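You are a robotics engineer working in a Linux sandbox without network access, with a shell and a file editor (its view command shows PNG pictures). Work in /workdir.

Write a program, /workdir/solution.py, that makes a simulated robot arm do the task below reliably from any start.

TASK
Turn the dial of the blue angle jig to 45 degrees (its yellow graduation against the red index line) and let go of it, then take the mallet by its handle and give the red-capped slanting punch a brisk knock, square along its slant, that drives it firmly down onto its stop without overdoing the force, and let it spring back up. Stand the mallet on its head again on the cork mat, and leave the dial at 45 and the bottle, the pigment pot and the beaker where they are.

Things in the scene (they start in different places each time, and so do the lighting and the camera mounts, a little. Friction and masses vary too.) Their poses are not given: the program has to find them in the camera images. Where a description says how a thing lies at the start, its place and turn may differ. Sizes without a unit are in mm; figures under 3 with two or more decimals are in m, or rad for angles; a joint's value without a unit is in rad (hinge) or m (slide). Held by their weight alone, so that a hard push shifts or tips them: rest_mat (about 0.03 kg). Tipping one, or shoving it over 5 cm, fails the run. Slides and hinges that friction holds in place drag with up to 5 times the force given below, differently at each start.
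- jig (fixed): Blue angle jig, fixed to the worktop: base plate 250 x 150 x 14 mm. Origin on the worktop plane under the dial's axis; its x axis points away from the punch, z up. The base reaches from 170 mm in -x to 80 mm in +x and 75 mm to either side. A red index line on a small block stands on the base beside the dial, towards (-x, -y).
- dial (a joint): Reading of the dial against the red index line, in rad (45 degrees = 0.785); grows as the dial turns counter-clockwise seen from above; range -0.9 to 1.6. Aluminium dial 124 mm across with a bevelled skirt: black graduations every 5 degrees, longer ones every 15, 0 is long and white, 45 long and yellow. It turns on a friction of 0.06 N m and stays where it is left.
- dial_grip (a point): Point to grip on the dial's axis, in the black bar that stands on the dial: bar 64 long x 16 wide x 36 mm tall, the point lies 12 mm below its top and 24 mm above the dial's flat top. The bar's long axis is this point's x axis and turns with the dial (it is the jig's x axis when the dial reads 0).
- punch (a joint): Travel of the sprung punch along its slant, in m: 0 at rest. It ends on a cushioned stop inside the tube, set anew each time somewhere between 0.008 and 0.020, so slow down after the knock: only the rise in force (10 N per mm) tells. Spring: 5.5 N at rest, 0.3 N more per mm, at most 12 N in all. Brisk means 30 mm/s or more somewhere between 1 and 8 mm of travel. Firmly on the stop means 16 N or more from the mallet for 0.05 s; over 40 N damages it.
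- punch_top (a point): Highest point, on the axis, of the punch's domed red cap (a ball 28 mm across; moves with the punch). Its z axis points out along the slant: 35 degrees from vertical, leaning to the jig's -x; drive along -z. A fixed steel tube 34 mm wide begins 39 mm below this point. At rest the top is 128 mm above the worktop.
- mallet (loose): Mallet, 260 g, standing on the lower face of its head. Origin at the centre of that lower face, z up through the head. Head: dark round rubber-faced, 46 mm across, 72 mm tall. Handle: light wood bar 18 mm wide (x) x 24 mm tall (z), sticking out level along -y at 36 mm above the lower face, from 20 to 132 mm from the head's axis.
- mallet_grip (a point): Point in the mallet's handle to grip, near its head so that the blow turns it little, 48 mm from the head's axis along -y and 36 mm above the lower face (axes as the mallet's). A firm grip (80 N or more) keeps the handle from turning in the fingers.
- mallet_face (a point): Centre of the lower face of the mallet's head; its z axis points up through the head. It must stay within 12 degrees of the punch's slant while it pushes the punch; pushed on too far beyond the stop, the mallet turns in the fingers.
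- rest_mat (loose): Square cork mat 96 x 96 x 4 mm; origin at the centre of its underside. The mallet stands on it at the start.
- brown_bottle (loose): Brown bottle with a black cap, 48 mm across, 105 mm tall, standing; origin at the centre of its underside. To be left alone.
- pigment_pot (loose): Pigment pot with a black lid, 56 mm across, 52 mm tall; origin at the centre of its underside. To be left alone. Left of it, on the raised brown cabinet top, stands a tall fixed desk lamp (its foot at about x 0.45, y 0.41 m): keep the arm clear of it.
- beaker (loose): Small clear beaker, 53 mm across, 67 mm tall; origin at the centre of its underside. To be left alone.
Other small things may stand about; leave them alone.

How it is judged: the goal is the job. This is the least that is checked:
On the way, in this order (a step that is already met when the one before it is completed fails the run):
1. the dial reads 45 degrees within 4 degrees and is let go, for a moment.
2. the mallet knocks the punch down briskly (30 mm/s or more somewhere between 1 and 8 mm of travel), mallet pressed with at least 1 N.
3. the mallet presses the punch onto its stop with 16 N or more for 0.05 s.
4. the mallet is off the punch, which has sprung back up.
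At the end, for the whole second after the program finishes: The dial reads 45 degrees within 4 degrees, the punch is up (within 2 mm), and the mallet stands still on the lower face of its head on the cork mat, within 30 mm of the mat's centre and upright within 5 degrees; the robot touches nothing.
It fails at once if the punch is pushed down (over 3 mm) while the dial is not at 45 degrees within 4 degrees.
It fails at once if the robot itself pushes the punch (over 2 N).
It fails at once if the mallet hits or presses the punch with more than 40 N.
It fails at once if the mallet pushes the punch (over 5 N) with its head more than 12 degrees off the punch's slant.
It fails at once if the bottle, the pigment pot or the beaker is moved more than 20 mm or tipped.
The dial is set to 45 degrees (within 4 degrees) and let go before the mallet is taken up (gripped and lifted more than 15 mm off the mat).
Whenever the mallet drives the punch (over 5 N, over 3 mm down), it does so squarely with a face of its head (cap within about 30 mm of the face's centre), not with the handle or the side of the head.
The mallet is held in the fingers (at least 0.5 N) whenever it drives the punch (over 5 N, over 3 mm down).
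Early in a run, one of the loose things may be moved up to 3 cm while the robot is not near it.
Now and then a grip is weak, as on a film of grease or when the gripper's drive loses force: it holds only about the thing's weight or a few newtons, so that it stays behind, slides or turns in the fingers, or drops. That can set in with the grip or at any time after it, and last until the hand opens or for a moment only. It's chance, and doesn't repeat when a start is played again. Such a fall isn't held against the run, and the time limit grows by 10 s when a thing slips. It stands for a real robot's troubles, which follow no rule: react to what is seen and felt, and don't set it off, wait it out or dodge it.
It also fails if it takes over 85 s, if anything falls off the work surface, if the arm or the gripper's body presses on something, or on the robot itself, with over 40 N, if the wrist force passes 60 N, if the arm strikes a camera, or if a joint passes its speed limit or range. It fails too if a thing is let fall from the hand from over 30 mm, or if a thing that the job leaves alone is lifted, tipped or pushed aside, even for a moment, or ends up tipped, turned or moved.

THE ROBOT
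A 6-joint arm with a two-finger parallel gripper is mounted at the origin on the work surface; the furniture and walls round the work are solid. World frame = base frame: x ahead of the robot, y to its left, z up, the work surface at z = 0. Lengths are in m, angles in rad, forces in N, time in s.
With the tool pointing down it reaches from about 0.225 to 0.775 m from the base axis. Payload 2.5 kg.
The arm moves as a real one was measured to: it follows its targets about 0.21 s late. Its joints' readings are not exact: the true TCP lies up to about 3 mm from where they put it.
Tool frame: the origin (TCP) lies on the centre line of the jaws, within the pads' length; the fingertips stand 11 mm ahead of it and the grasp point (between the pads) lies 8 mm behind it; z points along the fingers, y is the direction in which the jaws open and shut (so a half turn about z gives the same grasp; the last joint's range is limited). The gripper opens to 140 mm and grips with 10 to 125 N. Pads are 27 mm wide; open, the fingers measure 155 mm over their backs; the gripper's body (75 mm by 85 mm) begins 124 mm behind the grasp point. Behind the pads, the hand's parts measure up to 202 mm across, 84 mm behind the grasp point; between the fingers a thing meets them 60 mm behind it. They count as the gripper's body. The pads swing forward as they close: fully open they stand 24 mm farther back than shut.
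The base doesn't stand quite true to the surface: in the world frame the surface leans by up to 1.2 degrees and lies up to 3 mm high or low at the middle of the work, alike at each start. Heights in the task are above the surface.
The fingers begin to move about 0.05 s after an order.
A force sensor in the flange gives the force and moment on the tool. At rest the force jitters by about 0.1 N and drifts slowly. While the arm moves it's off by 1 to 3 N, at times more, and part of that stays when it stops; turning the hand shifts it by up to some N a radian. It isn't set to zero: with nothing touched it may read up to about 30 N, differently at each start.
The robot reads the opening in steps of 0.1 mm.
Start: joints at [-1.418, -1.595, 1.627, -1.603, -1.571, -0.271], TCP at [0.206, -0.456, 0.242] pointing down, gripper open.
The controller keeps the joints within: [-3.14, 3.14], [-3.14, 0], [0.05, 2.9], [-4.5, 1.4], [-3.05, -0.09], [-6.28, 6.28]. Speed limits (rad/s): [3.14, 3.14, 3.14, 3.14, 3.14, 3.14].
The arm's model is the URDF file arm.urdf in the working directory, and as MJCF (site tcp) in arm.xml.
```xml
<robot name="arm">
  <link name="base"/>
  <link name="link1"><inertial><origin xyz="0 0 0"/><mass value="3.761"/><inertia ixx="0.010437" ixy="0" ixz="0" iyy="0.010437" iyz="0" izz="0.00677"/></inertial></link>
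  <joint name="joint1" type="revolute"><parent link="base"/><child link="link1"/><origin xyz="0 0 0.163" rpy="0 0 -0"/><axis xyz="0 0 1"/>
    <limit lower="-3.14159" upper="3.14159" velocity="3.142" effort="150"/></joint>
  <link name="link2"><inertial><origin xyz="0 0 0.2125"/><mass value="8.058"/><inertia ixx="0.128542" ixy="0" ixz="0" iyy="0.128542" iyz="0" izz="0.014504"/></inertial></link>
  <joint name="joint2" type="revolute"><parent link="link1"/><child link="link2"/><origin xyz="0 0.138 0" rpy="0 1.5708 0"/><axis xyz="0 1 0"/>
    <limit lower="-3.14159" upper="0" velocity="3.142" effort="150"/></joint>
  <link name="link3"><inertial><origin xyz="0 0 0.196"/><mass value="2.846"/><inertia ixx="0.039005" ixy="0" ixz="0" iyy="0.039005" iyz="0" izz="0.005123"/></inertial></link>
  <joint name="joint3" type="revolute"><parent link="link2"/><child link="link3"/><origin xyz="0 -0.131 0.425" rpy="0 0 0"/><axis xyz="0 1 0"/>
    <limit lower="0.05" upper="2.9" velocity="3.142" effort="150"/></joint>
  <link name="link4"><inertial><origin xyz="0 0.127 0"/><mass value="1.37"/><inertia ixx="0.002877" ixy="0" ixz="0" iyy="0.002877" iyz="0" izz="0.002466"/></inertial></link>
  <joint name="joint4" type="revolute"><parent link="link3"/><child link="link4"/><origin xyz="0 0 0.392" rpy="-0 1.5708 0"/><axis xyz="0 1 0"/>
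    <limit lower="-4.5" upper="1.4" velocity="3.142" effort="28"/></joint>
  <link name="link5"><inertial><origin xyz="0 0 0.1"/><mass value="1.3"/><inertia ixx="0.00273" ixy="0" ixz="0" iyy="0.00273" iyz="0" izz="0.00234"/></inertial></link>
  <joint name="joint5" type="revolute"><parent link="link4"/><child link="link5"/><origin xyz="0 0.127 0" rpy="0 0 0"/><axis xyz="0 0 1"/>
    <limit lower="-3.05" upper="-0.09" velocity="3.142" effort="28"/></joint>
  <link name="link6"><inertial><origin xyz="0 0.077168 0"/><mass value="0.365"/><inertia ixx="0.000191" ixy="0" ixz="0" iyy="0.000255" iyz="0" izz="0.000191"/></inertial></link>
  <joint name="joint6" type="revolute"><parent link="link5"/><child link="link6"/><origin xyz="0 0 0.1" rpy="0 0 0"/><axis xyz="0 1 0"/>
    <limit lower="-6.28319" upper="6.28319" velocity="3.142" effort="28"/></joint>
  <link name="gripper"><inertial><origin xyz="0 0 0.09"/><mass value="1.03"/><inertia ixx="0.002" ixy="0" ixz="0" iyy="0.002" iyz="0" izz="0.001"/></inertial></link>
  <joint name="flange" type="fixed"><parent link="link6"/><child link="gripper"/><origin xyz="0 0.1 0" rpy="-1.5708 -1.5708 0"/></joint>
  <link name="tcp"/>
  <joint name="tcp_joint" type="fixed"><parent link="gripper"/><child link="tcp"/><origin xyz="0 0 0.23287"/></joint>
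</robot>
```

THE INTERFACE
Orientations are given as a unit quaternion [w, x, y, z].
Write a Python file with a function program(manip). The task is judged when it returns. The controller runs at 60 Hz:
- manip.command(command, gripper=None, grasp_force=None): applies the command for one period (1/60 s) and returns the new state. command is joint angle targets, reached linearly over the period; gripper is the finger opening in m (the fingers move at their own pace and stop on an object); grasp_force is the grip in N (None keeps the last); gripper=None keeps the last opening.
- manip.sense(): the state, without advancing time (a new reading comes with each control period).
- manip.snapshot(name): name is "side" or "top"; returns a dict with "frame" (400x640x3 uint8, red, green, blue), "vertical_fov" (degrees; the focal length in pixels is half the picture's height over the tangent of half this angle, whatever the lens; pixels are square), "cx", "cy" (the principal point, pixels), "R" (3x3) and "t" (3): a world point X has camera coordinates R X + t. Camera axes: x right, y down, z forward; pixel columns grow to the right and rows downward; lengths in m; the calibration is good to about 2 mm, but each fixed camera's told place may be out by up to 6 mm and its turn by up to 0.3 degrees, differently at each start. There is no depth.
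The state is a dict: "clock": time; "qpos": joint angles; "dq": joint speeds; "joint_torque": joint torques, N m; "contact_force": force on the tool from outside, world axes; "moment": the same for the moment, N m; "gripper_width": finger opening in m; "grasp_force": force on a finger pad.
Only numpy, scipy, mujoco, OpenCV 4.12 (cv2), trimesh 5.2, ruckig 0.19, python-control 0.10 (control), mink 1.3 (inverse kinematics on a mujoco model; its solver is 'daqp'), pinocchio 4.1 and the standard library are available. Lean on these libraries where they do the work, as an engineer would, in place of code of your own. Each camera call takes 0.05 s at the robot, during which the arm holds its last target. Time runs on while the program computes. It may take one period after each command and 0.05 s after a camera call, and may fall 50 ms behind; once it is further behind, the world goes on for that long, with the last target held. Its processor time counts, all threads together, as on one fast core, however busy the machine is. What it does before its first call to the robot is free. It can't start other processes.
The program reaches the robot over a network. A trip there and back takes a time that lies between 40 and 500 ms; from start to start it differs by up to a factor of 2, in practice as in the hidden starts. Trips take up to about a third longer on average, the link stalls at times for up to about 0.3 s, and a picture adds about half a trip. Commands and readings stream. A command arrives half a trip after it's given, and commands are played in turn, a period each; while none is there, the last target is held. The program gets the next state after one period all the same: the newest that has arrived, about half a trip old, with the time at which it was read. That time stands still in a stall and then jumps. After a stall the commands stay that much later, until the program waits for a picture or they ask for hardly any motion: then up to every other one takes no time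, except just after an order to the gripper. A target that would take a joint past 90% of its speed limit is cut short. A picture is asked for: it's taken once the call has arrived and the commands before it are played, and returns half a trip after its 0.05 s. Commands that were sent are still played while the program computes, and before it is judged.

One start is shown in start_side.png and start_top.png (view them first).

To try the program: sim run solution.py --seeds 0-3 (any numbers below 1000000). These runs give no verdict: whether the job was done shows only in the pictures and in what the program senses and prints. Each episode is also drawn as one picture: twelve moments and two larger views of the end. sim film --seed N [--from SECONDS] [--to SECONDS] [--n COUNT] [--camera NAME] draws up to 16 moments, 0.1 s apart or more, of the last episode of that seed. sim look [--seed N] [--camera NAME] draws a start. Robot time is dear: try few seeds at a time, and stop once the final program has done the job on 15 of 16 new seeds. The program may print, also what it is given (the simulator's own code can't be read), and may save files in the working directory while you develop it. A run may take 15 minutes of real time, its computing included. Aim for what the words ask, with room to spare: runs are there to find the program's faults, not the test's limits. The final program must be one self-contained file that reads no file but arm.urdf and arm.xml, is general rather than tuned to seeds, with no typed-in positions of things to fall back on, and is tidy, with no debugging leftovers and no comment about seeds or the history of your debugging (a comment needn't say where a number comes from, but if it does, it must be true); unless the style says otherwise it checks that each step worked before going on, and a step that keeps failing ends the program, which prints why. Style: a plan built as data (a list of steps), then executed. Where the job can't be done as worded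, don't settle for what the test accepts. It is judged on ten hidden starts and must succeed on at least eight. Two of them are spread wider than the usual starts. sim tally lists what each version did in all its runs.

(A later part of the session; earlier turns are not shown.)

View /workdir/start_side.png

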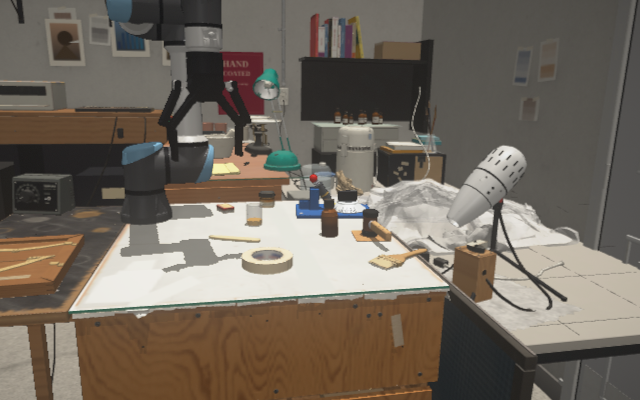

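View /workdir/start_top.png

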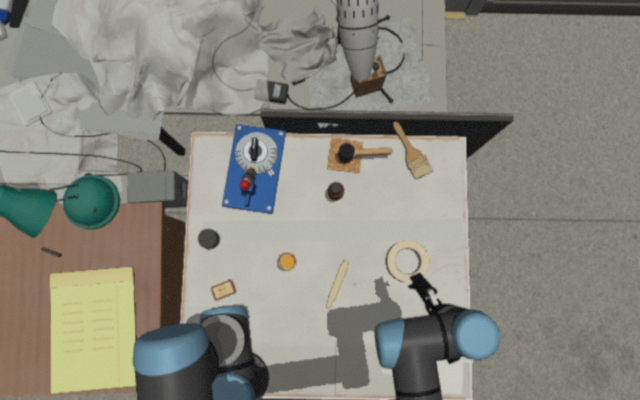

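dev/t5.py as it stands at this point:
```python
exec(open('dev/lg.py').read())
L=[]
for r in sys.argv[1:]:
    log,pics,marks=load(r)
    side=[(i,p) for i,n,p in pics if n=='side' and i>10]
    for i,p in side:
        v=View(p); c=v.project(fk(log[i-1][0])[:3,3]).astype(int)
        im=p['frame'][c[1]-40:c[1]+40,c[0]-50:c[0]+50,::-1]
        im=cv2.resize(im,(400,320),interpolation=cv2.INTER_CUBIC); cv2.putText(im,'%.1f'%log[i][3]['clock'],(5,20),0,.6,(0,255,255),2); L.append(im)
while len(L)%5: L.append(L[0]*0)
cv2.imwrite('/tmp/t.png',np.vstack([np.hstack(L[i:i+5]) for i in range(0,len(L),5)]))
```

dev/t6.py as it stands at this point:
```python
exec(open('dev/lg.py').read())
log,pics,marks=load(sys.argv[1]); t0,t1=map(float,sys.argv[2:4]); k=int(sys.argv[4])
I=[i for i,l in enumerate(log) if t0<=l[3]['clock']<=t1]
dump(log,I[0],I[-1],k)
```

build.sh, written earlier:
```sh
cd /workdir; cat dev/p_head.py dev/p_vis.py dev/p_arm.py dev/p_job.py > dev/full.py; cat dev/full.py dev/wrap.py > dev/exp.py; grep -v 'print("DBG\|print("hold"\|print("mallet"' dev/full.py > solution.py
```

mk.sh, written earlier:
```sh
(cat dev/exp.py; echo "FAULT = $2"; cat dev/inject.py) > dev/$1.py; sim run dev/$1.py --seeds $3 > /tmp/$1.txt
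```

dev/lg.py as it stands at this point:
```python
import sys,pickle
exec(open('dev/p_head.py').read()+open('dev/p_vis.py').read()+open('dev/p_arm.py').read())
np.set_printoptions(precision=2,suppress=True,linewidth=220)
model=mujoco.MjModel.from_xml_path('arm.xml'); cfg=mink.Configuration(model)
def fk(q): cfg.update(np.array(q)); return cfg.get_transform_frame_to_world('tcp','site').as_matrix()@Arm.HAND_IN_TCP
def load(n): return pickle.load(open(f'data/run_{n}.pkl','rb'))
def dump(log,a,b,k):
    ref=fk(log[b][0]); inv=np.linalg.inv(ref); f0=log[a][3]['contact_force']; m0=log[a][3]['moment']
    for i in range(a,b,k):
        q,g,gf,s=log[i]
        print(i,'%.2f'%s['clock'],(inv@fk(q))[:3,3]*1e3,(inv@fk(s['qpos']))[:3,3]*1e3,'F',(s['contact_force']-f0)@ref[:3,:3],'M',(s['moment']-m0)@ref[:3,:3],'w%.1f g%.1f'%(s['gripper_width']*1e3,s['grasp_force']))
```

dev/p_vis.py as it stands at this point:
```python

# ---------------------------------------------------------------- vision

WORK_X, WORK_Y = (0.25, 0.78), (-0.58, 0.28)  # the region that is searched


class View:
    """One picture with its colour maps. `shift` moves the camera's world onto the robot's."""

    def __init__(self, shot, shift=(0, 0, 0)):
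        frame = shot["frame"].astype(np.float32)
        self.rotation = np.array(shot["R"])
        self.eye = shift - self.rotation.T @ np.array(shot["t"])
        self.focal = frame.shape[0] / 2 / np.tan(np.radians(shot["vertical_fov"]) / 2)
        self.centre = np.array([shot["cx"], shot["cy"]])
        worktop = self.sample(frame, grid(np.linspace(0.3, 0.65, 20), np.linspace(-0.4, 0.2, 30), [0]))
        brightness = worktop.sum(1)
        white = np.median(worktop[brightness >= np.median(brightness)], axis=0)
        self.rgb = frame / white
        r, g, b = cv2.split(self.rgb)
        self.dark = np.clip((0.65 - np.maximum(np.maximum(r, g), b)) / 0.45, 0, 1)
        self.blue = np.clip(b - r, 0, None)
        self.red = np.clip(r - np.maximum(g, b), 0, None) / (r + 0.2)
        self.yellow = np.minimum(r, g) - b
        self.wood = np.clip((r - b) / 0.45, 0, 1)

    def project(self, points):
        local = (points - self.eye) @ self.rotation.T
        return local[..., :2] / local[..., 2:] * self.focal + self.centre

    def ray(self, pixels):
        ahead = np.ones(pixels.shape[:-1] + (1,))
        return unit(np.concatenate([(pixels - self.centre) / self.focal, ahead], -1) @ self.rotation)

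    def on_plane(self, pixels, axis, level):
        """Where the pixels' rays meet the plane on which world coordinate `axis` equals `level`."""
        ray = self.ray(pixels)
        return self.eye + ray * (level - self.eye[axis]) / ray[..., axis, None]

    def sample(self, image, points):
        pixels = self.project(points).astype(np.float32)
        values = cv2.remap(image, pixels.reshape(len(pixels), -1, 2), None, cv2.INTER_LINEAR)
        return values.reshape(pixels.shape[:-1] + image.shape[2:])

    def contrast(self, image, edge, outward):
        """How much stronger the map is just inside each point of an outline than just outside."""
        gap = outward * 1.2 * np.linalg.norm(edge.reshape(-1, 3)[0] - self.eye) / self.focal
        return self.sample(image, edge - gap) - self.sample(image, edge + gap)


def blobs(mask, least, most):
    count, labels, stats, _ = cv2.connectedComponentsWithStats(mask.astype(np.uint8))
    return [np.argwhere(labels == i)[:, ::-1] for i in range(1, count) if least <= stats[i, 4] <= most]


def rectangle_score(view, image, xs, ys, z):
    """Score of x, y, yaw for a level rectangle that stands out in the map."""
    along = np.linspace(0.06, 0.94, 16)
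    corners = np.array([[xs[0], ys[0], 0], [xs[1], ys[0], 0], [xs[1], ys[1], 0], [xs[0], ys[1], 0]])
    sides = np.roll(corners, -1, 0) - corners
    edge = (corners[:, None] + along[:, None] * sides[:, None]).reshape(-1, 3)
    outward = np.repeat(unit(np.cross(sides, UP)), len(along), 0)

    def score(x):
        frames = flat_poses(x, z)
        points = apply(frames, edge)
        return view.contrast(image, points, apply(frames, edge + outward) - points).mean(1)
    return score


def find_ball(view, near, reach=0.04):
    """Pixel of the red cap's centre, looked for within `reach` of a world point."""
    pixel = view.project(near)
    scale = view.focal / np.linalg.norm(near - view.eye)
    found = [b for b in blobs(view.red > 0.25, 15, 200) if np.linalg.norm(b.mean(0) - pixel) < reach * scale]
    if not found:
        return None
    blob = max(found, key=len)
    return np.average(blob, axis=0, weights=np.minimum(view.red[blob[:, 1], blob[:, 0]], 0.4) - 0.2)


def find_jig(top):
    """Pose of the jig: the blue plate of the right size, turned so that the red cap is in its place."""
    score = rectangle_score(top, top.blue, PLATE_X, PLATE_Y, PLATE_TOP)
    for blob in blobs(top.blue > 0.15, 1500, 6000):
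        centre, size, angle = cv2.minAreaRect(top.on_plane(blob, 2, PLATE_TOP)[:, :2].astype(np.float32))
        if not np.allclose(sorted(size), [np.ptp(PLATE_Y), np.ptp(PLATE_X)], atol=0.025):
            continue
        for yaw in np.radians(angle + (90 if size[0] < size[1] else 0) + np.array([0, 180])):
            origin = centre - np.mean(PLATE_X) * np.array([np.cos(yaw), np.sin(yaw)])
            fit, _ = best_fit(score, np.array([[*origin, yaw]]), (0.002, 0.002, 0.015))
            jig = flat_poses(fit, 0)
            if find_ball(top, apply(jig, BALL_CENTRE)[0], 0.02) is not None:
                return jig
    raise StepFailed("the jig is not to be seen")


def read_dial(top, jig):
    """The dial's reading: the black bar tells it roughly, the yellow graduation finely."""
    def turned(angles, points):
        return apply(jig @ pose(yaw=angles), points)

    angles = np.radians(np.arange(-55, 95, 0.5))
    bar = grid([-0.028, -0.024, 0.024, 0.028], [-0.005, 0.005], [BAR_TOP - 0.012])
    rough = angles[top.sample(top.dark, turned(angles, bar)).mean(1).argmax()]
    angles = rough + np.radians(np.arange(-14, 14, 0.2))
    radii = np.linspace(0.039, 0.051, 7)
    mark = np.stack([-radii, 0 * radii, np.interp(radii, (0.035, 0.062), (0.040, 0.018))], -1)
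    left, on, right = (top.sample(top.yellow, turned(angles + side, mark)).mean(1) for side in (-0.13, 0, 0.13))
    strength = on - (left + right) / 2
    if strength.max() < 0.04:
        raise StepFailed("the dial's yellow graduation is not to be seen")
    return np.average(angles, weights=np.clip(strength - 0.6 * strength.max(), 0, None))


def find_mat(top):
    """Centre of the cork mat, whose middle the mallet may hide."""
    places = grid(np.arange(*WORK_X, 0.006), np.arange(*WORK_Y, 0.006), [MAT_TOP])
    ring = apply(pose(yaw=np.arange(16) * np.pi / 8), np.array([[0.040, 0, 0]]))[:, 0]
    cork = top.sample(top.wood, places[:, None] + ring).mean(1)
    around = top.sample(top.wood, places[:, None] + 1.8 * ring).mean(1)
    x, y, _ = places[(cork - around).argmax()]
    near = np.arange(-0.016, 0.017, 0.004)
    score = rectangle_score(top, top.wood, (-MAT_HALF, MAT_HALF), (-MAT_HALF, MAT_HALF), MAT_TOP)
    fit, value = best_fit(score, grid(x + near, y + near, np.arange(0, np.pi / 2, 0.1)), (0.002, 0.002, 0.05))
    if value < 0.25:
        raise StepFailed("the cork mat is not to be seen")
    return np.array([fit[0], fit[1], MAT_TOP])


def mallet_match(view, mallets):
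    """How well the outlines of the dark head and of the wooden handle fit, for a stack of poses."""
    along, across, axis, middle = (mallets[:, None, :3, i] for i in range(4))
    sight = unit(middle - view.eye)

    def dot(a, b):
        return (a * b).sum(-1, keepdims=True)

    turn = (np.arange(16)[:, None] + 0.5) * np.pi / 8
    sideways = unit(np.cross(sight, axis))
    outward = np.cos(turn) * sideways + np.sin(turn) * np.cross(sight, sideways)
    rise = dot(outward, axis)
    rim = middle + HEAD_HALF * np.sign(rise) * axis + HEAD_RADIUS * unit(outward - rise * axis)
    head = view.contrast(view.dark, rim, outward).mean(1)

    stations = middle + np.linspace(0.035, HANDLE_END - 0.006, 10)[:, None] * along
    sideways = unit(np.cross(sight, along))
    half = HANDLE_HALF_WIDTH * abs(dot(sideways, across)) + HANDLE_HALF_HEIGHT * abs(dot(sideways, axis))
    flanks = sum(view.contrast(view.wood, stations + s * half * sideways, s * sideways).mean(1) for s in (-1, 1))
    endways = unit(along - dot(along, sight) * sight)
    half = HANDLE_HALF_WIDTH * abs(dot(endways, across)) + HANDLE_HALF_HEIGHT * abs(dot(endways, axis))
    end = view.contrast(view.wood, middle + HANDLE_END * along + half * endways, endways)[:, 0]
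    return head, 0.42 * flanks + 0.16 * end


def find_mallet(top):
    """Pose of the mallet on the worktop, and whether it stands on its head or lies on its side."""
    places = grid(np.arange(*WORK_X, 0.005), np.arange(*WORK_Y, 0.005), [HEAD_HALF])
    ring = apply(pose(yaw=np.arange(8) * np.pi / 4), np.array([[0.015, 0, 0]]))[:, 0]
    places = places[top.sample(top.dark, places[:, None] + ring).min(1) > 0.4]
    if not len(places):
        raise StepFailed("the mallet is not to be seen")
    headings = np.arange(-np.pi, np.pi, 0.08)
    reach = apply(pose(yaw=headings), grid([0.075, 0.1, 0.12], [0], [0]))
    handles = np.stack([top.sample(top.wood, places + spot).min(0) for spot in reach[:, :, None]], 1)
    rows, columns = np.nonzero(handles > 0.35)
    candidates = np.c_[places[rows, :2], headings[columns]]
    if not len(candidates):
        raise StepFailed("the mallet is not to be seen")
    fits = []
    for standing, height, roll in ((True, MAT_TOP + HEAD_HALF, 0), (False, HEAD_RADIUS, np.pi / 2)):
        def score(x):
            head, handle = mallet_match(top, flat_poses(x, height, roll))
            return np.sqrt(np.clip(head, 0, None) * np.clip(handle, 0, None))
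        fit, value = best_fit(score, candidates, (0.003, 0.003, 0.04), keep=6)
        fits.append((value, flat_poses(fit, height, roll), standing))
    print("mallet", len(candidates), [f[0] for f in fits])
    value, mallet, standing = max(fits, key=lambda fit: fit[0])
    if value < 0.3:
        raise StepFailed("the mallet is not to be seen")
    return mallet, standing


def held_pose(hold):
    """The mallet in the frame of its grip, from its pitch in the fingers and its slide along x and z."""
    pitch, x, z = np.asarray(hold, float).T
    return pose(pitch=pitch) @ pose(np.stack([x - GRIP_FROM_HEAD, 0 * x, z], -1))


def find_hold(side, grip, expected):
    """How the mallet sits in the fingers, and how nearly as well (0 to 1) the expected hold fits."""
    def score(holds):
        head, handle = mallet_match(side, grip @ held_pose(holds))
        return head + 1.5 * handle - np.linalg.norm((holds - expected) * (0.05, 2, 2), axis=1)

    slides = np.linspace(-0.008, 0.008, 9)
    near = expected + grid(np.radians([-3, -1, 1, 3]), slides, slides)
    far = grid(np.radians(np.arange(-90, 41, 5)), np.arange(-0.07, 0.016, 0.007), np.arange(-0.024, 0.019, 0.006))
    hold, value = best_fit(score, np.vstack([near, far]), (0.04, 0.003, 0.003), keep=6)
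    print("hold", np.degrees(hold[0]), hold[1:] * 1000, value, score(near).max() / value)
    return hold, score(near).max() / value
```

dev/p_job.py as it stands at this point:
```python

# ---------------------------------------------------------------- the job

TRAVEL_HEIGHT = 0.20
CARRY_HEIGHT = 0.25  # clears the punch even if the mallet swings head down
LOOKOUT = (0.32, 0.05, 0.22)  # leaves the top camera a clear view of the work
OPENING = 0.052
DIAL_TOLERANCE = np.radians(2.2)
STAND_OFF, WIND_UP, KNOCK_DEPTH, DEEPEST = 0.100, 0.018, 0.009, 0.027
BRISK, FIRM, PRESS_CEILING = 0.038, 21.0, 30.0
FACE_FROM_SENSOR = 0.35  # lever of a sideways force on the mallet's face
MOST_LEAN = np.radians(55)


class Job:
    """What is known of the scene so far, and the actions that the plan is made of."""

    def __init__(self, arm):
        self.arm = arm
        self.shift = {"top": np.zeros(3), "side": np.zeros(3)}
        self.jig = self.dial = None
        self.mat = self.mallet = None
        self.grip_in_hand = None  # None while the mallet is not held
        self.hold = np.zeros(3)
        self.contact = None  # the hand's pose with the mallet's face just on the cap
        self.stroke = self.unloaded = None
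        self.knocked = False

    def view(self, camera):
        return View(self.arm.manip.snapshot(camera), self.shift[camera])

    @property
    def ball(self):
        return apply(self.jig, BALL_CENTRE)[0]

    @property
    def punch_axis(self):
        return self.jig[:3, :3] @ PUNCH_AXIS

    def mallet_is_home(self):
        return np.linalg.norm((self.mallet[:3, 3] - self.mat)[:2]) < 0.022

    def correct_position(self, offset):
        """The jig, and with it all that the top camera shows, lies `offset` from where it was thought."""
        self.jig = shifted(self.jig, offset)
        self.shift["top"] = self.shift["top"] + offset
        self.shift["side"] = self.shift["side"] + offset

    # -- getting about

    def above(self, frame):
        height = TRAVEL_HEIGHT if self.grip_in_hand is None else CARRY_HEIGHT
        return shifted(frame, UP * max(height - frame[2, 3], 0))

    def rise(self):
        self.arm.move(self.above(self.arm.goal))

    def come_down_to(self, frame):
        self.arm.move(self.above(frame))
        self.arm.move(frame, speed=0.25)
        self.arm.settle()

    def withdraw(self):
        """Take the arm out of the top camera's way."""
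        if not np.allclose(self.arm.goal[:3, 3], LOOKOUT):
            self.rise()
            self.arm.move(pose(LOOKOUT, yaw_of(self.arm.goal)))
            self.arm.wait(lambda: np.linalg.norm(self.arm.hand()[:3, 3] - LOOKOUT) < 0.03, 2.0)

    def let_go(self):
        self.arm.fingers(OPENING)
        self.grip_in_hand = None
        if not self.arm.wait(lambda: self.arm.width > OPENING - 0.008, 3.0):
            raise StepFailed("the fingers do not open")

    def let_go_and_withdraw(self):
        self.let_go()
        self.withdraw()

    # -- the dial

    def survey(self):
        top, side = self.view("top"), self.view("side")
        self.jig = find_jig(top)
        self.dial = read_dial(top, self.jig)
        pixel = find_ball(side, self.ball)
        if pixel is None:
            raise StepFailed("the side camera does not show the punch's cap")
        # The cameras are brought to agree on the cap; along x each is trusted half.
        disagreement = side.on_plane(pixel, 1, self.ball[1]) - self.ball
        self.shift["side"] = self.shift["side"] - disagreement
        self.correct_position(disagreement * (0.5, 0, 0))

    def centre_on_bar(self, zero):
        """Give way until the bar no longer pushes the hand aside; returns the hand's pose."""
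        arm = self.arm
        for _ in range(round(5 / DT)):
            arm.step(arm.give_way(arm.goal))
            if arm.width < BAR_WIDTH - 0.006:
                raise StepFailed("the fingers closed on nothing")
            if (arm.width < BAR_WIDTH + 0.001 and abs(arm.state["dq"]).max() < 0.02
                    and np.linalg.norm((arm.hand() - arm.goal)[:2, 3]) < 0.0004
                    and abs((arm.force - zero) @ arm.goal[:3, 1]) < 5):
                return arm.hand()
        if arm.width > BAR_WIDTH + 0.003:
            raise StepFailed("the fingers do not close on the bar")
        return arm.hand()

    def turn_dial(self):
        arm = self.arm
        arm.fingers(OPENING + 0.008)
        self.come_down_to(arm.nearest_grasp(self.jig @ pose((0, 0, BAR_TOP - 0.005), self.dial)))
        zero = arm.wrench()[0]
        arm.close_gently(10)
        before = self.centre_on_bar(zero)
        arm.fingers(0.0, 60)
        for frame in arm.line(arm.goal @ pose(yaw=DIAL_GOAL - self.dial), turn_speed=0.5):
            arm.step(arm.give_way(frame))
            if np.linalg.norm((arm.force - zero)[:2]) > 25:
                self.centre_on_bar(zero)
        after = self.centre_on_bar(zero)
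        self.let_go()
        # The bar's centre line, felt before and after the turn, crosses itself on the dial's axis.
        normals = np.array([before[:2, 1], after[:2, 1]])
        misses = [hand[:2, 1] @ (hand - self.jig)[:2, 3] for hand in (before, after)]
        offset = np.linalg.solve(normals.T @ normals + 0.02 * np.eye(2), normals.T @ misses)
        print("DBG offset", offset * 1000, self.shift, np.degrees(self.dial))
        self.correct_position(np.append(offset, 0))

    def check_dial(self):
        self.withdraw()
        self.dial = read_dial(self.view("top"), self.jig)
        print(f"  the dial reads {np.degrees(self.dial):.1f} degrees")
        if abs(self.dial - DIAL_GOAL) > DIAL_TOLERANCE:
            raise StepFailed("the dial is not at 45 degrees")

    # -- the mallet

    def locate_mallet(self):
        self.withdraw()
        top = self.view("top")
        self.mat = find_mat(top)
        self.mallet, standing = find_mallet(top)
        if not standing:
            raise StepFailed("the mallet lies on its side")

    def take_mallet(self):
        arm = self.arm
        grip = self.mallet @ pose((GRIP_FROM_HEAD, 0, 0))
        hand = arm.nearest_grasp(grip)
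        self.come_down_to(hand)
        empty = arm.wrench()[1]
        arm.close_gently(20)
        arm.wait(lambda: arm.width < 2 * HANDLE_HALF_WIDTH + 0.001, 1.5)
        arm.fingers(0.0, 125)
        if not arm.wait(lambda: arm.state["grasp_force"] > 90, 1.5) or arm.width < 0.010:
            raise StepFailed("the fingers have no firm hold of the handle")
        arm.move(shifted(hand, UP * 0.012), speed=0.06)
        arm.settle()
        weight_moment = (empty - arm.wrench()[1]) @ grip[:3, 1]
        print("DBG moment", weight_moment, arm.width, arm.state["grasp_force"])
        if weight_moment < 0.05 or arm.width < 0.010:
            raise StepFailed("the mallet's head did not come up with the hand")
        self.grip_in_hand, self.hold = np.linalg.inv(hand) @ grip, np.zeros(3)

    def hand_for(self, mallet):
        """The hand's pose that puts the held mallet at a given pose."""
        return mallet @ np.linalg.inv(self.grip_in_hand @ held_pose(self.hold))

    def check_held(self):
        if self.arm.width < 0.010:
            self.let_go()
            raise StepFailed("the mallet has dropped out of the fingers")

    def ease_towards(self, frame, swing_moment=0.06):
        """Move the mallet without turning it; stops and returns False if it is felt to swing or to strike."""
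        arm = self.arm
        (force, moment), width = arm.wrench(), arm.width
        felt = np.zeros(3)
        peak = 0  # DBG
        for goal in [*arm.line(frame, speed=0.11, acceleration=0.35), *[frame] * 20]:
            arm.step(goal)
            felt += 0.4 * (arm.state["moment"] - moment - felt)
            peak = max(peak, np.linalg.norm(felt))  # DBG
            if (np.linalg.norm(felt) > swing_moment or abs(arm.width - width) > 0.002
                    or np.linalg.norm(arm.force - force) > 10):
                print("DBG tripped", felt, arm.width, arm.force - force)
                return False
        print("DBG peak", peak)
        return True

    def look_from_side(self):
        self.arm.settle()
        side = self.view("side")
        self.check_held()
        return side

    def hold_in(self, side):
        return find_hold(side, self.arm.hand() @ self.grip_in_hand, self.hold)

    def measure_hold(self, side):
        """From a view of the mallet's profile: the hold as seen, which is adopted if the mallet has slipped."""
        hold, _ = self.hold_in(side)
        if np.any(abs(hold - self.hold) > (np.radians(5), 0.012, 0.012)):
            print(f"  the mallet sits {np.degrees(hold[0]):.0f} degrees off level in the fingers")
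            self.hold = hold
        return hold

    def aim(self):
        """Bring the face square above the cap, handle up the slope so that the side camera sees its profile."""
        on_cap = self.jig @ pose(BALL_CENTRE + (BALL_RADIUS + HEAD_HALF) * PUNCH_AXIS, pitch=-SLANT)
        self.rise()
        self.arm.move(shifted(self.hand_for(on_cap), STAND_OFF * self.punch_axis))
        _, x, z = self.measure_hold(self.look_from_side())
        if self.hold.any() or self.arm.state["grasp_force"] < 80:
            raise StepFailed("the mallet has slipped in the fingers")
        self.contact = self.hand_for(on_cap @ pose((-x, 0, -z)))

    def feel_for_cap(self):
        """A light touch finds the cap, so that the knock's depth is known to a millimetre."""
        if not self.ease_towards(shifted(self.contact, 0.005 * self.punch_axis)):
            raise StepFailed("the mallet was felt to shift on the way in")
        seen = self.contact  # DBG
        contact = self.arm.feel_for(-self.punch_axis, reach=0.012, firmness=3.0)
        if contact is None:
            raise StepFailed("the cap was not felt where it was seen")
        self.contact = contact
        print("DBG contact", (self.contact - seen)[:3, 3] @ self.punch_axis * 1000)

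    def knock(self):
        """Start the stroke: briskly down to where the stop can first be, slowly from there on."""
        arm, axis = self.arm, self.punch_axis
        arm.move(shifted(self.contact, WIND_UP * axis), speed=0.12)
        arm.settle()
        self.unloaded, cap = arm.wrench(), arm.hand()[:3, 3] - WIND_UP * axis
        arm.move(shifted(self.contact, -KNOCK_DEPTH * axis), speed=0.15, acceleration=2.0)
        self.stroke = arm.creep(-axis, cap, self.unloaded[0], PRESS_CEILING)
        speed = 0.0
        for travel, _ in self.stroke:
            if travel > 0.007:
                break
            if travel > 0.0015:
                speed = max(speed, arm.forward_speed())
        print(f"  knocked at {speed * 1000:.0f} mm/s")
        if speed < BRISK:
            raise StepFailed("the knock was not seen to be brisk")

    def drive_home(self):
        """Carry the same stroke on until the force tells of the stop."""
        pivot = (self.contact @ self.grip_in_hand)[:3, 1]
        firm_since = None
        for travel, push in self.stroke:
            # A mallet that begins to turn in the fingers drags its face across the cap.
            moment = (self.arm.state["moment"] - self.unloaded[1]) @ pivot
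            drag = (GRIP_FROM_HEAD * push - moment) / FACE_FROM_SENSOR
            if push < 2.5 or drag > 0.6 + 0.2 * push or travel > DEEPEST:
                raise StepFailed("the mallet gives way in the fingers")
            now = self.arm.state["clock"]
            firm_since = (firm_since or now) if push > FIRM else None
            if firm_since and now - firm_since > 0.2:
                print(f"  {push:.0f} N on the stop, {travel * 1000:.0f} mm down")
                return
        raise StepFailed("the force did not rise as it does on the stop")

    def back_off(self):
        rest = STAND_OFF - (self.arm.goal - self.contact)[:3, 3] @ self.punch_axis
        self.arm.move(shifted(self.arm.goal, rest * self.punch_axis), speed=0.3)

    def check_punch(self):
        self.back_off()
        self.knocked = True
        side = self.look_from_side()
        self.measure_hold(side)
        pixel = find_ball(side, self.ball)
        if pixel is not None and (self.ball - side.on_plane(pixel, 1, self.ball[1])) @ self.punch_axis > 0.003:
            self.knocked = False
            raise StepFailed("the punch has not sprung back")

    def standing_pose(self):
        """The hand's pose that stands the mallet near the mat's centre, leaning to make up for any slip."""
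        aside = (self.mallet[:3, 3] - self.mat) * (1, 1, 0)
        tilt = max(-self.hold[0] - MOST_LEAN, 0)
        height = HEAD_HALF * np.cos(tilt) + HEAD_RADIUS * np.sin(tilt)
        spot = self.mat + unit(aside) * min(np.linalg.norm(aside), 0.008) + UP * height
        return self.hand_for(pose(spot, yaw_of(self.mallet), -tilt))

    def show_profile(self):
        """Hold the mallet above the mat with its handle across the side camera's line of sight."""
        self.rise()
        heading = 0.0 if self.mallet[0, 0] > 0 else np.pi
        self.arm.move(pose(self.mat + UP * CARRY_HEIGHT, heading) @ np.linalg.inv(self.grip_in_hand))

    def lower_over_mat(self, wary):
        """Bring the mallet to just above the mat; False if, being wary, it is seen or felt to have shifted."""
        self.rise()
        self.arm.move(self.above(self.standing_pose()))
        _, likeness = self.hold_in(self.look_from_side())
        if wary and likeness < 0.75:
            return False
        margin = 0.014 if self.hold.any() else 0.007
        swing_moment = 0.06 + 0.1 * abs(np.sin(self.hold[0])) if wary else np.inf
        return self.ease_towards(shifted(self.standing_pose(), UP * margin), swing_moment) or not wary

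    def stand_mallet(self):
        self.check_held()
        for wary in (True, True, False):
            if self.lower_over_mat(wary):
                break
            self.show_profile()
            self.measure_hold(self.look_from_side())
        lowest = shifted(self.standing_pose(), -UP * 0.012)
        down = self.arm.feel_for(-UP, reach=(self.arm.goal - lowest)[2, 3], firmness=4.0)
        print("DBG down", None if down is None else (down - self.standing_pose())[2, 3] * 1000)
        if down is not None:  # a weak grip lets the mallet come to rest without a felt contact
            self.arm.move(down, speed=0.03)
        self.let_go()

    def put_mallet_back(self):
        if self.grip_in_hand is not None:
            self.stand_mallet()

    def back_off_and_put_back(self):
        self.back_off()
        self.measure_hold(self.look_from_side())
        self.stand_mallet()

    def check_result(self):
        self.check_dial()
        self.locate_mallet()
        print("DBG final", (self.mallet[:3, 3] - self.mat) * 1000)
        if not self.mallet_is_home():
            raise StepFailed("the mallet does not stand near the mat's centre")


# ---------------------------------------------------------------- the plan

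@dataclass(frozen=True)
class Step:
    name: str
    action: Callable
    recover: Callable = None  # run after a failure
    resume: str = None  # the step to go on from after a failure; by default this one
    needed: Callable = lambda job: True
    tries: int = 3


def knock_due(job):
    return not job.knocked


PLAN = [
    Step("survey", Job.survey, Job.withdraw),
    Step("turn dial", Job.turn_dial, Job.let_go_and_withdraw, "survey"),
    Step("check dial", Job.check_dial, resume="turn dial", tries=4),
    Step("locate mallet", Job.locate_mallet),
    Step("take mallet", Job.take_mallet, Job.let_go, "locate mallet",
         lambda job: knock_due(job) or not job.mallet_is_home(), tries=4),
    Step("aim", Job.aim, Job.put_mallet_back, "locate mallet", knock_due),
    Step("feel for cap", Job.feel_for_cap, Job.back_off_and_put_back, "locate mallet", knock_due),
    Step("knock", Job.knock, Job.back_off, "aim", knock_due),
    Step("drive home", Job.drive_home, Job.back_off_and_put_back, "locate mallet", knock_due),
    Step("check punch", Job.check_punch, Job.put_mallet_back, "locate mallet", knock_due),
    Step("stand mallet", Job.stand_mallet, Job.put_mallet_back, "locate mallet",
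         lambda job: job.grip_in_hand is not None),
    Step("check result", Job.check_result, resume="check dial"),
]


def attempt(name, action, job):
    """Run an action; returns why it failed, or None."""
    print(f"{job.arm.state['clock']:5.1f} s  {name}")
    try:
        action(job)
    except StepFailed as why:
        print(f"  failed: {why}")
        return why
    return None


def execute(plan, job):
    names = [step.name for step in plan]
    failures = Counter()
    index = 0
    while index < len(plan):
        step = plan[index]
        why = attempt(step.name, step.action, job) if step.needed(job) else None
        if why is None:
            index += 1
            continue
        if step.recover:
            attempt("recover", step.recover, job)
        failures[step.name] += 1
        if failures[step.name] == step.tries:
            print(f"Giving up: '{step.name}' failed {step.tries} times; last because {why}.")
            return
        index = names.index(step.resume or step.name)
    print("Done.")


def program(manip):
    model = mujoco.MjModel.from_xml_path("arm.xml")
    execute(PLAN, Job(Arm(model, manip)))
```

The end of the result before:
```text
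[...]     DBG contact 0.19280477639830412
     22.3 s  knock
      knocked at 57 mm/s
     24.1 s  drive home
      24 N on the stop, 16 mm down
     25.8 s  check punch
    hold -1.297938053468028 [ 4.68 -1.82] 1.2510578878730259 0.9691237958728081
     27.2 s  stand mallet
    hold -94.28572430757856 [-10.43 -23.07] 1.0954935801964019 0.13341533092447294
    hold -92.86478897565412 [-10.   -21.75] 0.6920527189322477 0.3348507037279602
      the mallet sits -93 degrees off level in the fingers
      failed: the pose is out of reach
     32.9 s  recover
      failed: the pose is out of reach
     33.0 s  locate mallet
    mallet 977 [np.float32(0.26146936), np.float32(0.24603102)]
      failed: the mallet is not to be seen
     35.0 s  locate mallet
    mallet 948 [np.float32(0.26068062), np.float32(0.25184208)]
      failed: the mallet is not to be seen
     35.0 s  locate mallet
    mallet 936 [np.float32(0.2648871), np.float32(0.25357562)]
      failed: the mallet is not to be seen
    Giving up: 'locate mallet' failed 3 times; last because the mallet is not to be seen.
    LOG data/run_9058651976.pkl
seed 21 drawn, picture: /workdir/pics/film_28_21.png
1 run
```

```bash
cd /workdir; python dev/t5.py 9058651976 8965226874; python dev/t6.py 9058651976 28 33 15 | cut -c1-140
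```

View /tmp/t.png

```text
1582 28.01 [-157.79  147.25  -82.85] [-237.45  220.71 -124.9 ] F [0. 0. 0.] M [0. 0. 0.] w12.8 g126.2
1597 28.25 [-64.12  60.83 -33.94] [-192.07  180.54 -100.31] F [0.69 1.61 1.37] M [ 0.17 -0.17  0.14] w12.8 g126.2
1612 28.51 [ 8.46 -6.14  3.96] [-103.87  101.45  -51.92] F [ 2.65 -1.33 -0.34] M [ 0.24 -0.94  0.36] w12.8 g126.1
1627 28.75 [ 24.63 -21.06  12.41] [-21.92  25.74  -8.79] F [ 3.72 -2.11  2.68] M [ 0.   -1.83  0.47] w17.8 g4.2
1642 29.00 [ 24.63 -21.06  12.41] [ 18.06 -13.99   8.9 ] F [ 6.39 -2.28  0.36] M [-0.26 -2.22  0.46] w17.8 g6.1
1657 29.23 [ 24.63 -21.06  12.41] [ 23.96 -20.34  11.57] F [ 3.23 -1.94  1.29] M [ 0.12 -1.8   0.57] w15.9 g120.4
1672 29.81 [ 24.63 -21.06  12.41] [ 24.67 -21.09  11.99] F [ 3.28 -1.38  1.33] M [ 0.18 -1.76  0.57] w16.5 g75.2
1687 30.06 [ 22.11 -18.96  11.29] [ 24.66 -21.11  11.99] F [ 3.23 -1.21  1.38] M [ 0.18 -1.75  0.58] w16.5 g75.2
1702 30.30 [ 12.23 -10.71   6.94] [ 23.59 -20.21  11.47] F [ 3.58 -1.8   1.51] M [ 0.17 -1.77  0.57] w16.5 g75.2
1717 30.56 [ 0.95 -1.3   1.97] [ 16.88 -14.62   8.56] F [ 3.75 -3.19  2.58] M [ 0.16 -1.78  0.56] w16.6 g75.2
1732 30.81 [-7.97  6.14 -1.96] [ 6.27 -5.74  3.94] F [ 1.11 -1.27  0.53] M [ 0.19 -1.8   0.46] w16.6 g75.2
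1747 31.06 [-9.49  7.41 -2.63] [-4.03  2.88 -0.55] F [ 0.02 -2.28  1.06] M [ 0.26 -1.77  0.39] w16.6 g75.2
1762 31.30 [-9.49  7.41 -2.63] [-8.68  6.75 -2.61] F [ 1.31 -1.7   0.44] M [ 0.25 -1.82  0.34] w16.6 g75.2
1777 31.54 [-9.49  7.41 -2.63] [-9.39  7.3  -2.97] F [ 1.07 -2.19  0.05] M [ 0.23 -1.87  0.34] w16.6 g75.2
1792 32.08 [-9.47  7.4  -2.62] [-9.49  7.37 -2.99] F [ 1.   -2.55  0.44] M [ 0.24 -1.86  0.33] w16.6 g75.2
1807 32.33 [-6.71  5.45 -1.6 ] [-9.51  7.37 -3.01] F [ 0.86 -2.85  0.09] M [ 0.24 -1.83  0.34] w16.6 g75.2
1822 32.57 [-2.37  2.39 -0.01] [-8.47  6.8  -2.27] F [ 0.29 -1.67 -0.29] M [ 0.25 -1.87  0.36] w16.6 g75.2
1837 32.83 [0.57 0.22 1.05] [-2.83  3.58  0.26] F [ 1.23 -1.51  1.77] M [ 0.   -2.55  0.43] w16.6 g75.3
```

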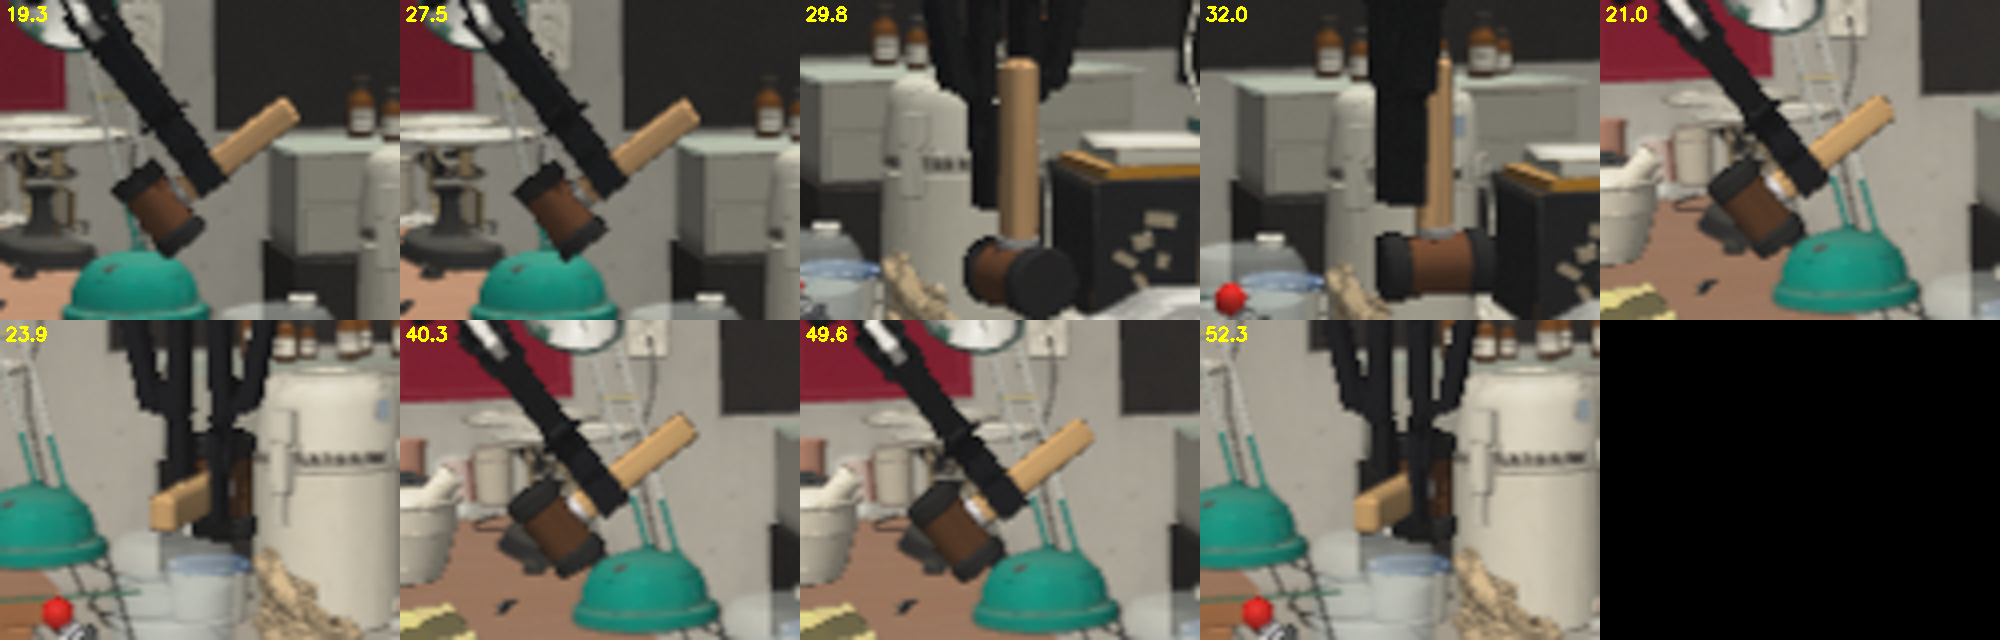

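```bash
cd /workdir; python - <<'E'
s=open('dev/p_vis.py').read()
s=s.replace('''def held_pose''','''def clear_heading(top, mat, mallet):
    """Direction from the mat, to the arm's right, with the most room for a leaning hand."""
    headings = np.arctan2(mat[1], mat[0]) - np.radians(np.arange(80, 131, 10))
    lane = grid(np.linspace(0.08, 0.24, 17), np.linspace(-0.07, 0.07, 15), [0.03])
    lanes = apply(pose(mat, headings), lane)
    clutter = top.sample(np.maximum(3 * np.maximum(top.dark, top.blue), top.wood), lanes)
    local = apply(np.linalg.inv(mallet), lanes)
    own_handle = (abs(local[..., 1]) < 0.018) & (local[..., 0] < HANDLE_END + 0.01)
    return headings[np.where(own_handle, 0, clutter).mean(1).argmin()]


def held_pose''')
s=s.replace("np.arange(-90, 41, 5)","np.arange(-105, 41, 5)").replace("np.arange(-0.024, 0.019, 0.006)","np.arange(-0.024, 0.025, 0.006)")
open('dev/p_vis.py','w').write(s)
s=open('dev/p_job.py').read()
s=s.replace("MOST_LEAN = np.radians(55)\n","")
s=s.replace("        self.mat = self.mallet = None\n","        self.mat = self.mallet = None\n        self.resting_pose = self.lean_heading = None  # how the mallet is to be stood back\n")
s=s.replace('''            raise StepFailed("the mallet lies on its side")
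''','''            raise StepFailed("the mallet lies on its side, from where this program cannot stand it up")
        if self.resting_pose is None or self.mallet_is_home():
            self.resting_pose = self.mallet
        self.lean_heading = clear_heading(top, self.mat, self.mallet)
''')
a=s.index("    def standing_pose"); b=s.index("    def show_profile")
s=s[:a]+'''    def standing_pose(self):
        """The hand's pose that stands the mallet near the mat's centre, leaning to make up for any slip.

        Of a large slip a part is left as a tilt, from which the mallet falls onto its face by itself.
        """
        sag = -self.hold[0]
        heading = self.lean_heading if sag > np.radians(25) else yaw_of(self.resting_pose)
        tilt = np.clip(sag - np.radians(50), 0, np.radians(28))
        height = HEAD_HALF * np.cos(tilt) + HEAD_RADIUS * np.sin(tilt)
        aside = (self.resting_pose[:3, 3] - self.mat) * (1, 1, 0)
        spot = self.mat + unit(aside) * min(np.linalg.norm(aside), 0.008) + UP * height
        return self.hand_for(pose(spot, heading, -tilt))

'''+s[b:]
s=s.replace("heading = 0.0 if self.mallet[0, 0] > 0 else np.pi","heading = 0.0 if (self.arm.goal @ self.grip_in_hand)[0, 0] > 0 else np.pi")
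a=s.index("    def put_mallet_back"); b=s.index("    def check_result")
s=s[:a]+s[b:]
s=s.replace('''    def check_punch(self):''','''    def back_off_and_look(self):
        self.back_off()
        self.measure_hold(self.look_from_side())

    def check_punch(self):''')
a=s.index("def knock_due"); b=s.index("def attempt")
s=s[:a]+'''def knock_due(job):
    return not job.knocked


def mallet_wanted(job):
    return knock_due(job) or not job.mallet_is_home()


def holding(job):
    return job.grip_in_hand is not None


PLAN = [
    Step("survey", Job.survey, Job.withdraw),
    Step("turn dial", Job.turn_dial, Job.let_go_and_withdraw, resume="survey"),
    Step("check dial", Job.check_dial, resume="turn dial", tries=4),
    Step("put mallet back", Job.stand_mallet, needed=holding),
    Step("locate mallet", Job.locate_mallet),
    Step("take mallet", Job.take_mallet, Job.let_go, resume="locate mallet", needed=mallet_wanted, tries=4),
    Step("aim", Job.aim, resume="put mallet back", needed=knock_due),
    Step("feel for cap", Job.feel_for_cap, Job.back_off_and_look, resume="put mallet back", needed=knock_due),
    Step("knock", Job.knock, Job.back_off, resume="aim", needed=knock_due),
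    Step("drive home", Job.drive_home, Job.back_off_and_look, resume="put mallet back", needed=knock_due),
    Step("check punch", Job.check_punch, resume="put mallet back", needed=knock_due),
    Step("stand mallet", Job.stand_mallet, resume="put mallet back", needed=holding),
    Step("check result", Job.check_result, resume="check dial"),
]

AFTER_GIVING_UP = [
    Step("put mallet back", Job.stand_mallet, needed=holding, tries=1),
    Step("withdraw", Job.withdraw, tries=1),
]


'''+s[b:]
s=s.replace('''def execute(plan, job):
''','''def execute(plan, job):
    """Run a plan's steps in turn; False if one of them keeps failing."""
''').replace('''{why}.")
            return
''','''{why}.")
            return False
''').replace('''    print("Done.")
''','''    return True
''').replace('''    execute(PLAN, Job(Arm(model, manip)))
''','''    job = Job(Arm(model, manip))
    if execute(PLAN, job):
        print("Done.")
    else:
        execute(AFTER_GIVING_UP, job)
''')
open('dev/p_job.py','w').write(s)
E
sh dev/build.sh
sh dev/mk.sh fb "('stand mallet', 1.0, 0.35, 0.0178)" 21; sh dev/mk.sh fa "('aim', 1.0, 0.2, 0.0178)" 23-24;  cat /tmp/f[ba].txt
```

```text
seed 23: ran (57.4 s, 0.23 s of it while the program computed)
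  peaks (forces smoothed over 0.04 s; joint_speed as a share of its limit): {'wrist_N': 21.81, 'joint_speed': 0.52}
  printed:
      0.0 s  survey
      0.0 s  turn dial
    DBG offset [1.7398 7.3877] {'top': array([-0.0042,  0.    ,  0.    ]), 'side': array([ 0.0042, -0.    ,  0.0002])} 7.968409163706183
      8.2 s  check dial
      the dial reads 44.0 degrees
     10.1 s  locate mallet
    mallet 860 [np.float32(0.48734403), np.float32(0.30096146)]
     10.1 s  take mallet
    DBG moment 0.10817007957428615 0.01323 124.43210111494409
     16.1 s  aim
    hold -46.00840571943025 [ 2.5  -8.07] 1.044884237718301 0.16414178381490516
      the mallet sits -46 degrees off level in the fingers
      failed: the mallet has slipped in the fingers
     19.1 s  put mallet back
    hold -47.014512592374984 [-4.57 -7.18] 1.0501731977547415 0.935565485567908
    DBG peak 0.07167493197827177
    DBG down -0.3286269521126234
     27.8 s  locate mallet
    mallet 911 [np.float32(0.40795356), np.float32(0.30324084)]
     30.0 s  take mallet
    DBG moment 0.11376129906185857 0.01323 124.11776462756961
     35.0 s  aim
    hold -1.1375098708313975 [1.57 0.18] 1.1096438522781191 0.9991597900951922
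     38.2 s  feel for cap
    DBG peak 0.029815021073163025
    DBG contact -1.0657090646737835
     41.7 s  knock
      knocked at 57 mm/s
     43.5 s  drive home
      24 N on the stop, 10 mm down
     44.2 s  check punch
    hold -0.5813635145610722 [3.07 0.75] 1.2231732238724426 0.9645571053406068
     45.5 s  stand mallet
    hold 0.014512592374984088 [-1.18 -0.18] 0.9093369360675994 0.9513596847849435
    DBG peak 0.04087580032199254
    DBG down 0.7760116496860897
     53.2 s  check result
      the dial reads 44.0 degrees
    mallet 796 [np.float32(0.42483082), np.float32(0.28852645)]
    DBG final [ 3.07  4.29 36.  ]
    Done.
    LOG data/run_9352805043.pkl
seed 24: ran (64.77 s, 0.23 s of it while the program computed)
  peaks (forces smoothed over 0.04 s; joint_speed as a share of its limit): {'wrist_N': 22.97, 'joint_speed': 0.55}
  printed:
      0.0 s  survey
      0.0 s  turn dial
    DBG offset [ 3.4753 -4.7542] {'top': array([0.0011, 0.    , 0.    ]), 'side': array([-0.0011,  0.    ,  0.0109])} -23.322394095063412
      9.5 s  check dial
      the dial reads 44.2 degrees
     11.3 s  locate mallet
    mallet 1126 [np.float32(0.5677941), np.float32(0.2958936)]
     11.3 s  take mallet
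    DBG moment 0.12881594657402548 0.013365 124.32420233428275
     17.6 s  aim
    hold -43.55995438272954 [ 3.18 -7.32] 0.9330212126126208 0.26401606261062777
      the mallet sits -44 degrees off level in the fingers
      failed: the mallet has slipped in the fingers
     20.6 s  put mallet back
    hold -44.697464253560945 [-3.32 -4.96] 1.0165848992780526 0.9892937692321806
    DBG peak 0.07693202568207133
    DBG down 2.9214424214824564
     30.1 s  locate mallet
    mallet 1115 [np.float32(0.48018178), np.float32(0.2952669)]
     32.4 s  take mallet
    DBG moment 0.12927481690030057 0.013365 124.19036572478944
     38.0 s  aim
    hold -1.441554797244161 [-0.18  1.82] 1.1245521917674395 0.9899725525866698
     41.6 s  feel for cap
    DBG peak 0.03347878273763542
    DBG contact -0.07393089384971506
     45.4 s  knock
      knocked at 54 mm/s
     47.4 s  drive home
      25 N on the stop, 19 mm down
     50.2 s  check punch
    hold -1.8479775367936182 [0.57 2.32] 1.182653651420571 0.9623716943479488
     51.6 s  stand mallet
    hold -1.1375098708313975 [-6.07  2.18] 1.010396693417567 0.9988596461655461
    DBG peak 0.02605384034027053
    DBG down 0.8119662141657171
     60.2 s  check result
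      the dial reads 44.2 degrees
    mallet 1061 [np.float32(0.47773132), np.float32(0.28814712)]
    DBG final [-5.99  2.32 36.  ]
    Done.
    LOG data/run_9368790504.pkl
seed 23 drawn, picture: /workdir/pics/film_31_23.png
seed 24 drawn, picture: /workdir/pics/film_31_24.png
2 run
seed 21: ran (44.62 s, 0.12 s of it while the program computed)
  peaks (forces smoothed over 0.04 s; joint_speed as a share of its limit): {'wrist_N': 22.82, 'joint_speed': 0.58}
  printed:
      0.0 s  survey
      0.0 s  turn dial
    DBG offset [-1.7124 -2.7691] {'top': array([-0.0043,  0.    ,  0.    ]), 'side': array([0.0043, 0.    , 0.0089])} -16.767416475866455
      8.7 s  check dial
      the dial reads 44.4 degrees
     10.6 s  locate mallet
    mallet 1068 [np.float32(0.4253541), np.float32(0.2297948)]
     10.6 s  take mallet
    DBG moment 0.1293474742494737 0.01323 124.58418603120663
     16.3 s  aim
    hold -0.7188733853924697 [6.75 0.89] 1.1707376823159477 0.97605926326115
     19.0 s  feel for cap
    DBG peak 0.02800733999816608
    DBG contact -0.6515235168588458
     22.4 s  knock
      knocked at 55 mm/s
     24.2 s  drive home
      25 N on the stop, 16 mm down
     25.9 s  check punch
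    hold -0.42704220486917677 [5.43 1.43] 1.3121505647580574 0.9580293925662623
     27.3 s  stand mallet
    hold -90.87089584859886 [ -5.86 -21.36] 1.0216928819707598 0.1495047810826891
    hold -89.28572430757856 [ -4.32 -19.5 ] 0.8214575561897088 0.29548018191885567
      the mallet sits -89 degrees off level in the fingers
    hold -86.56685092218609 [ -1.5  -20.32] 0.7509143325611556 0.990974249029875
    DBG peak 0.10321437911786552
    DBG down -1.4816607098989687
     40.5 s  check result
      the dial reads 44.4 degrees
    mallet 975 [np.float32(0.47135752), np.float32(0.24952699)]
    DBG final [-7.71 -8.46 36.  ]
    Done.
    LOG data/run_9236666415.pkl
seed 21 drawn, picture: /workdir/pics/film_29_21.png
1 run
```

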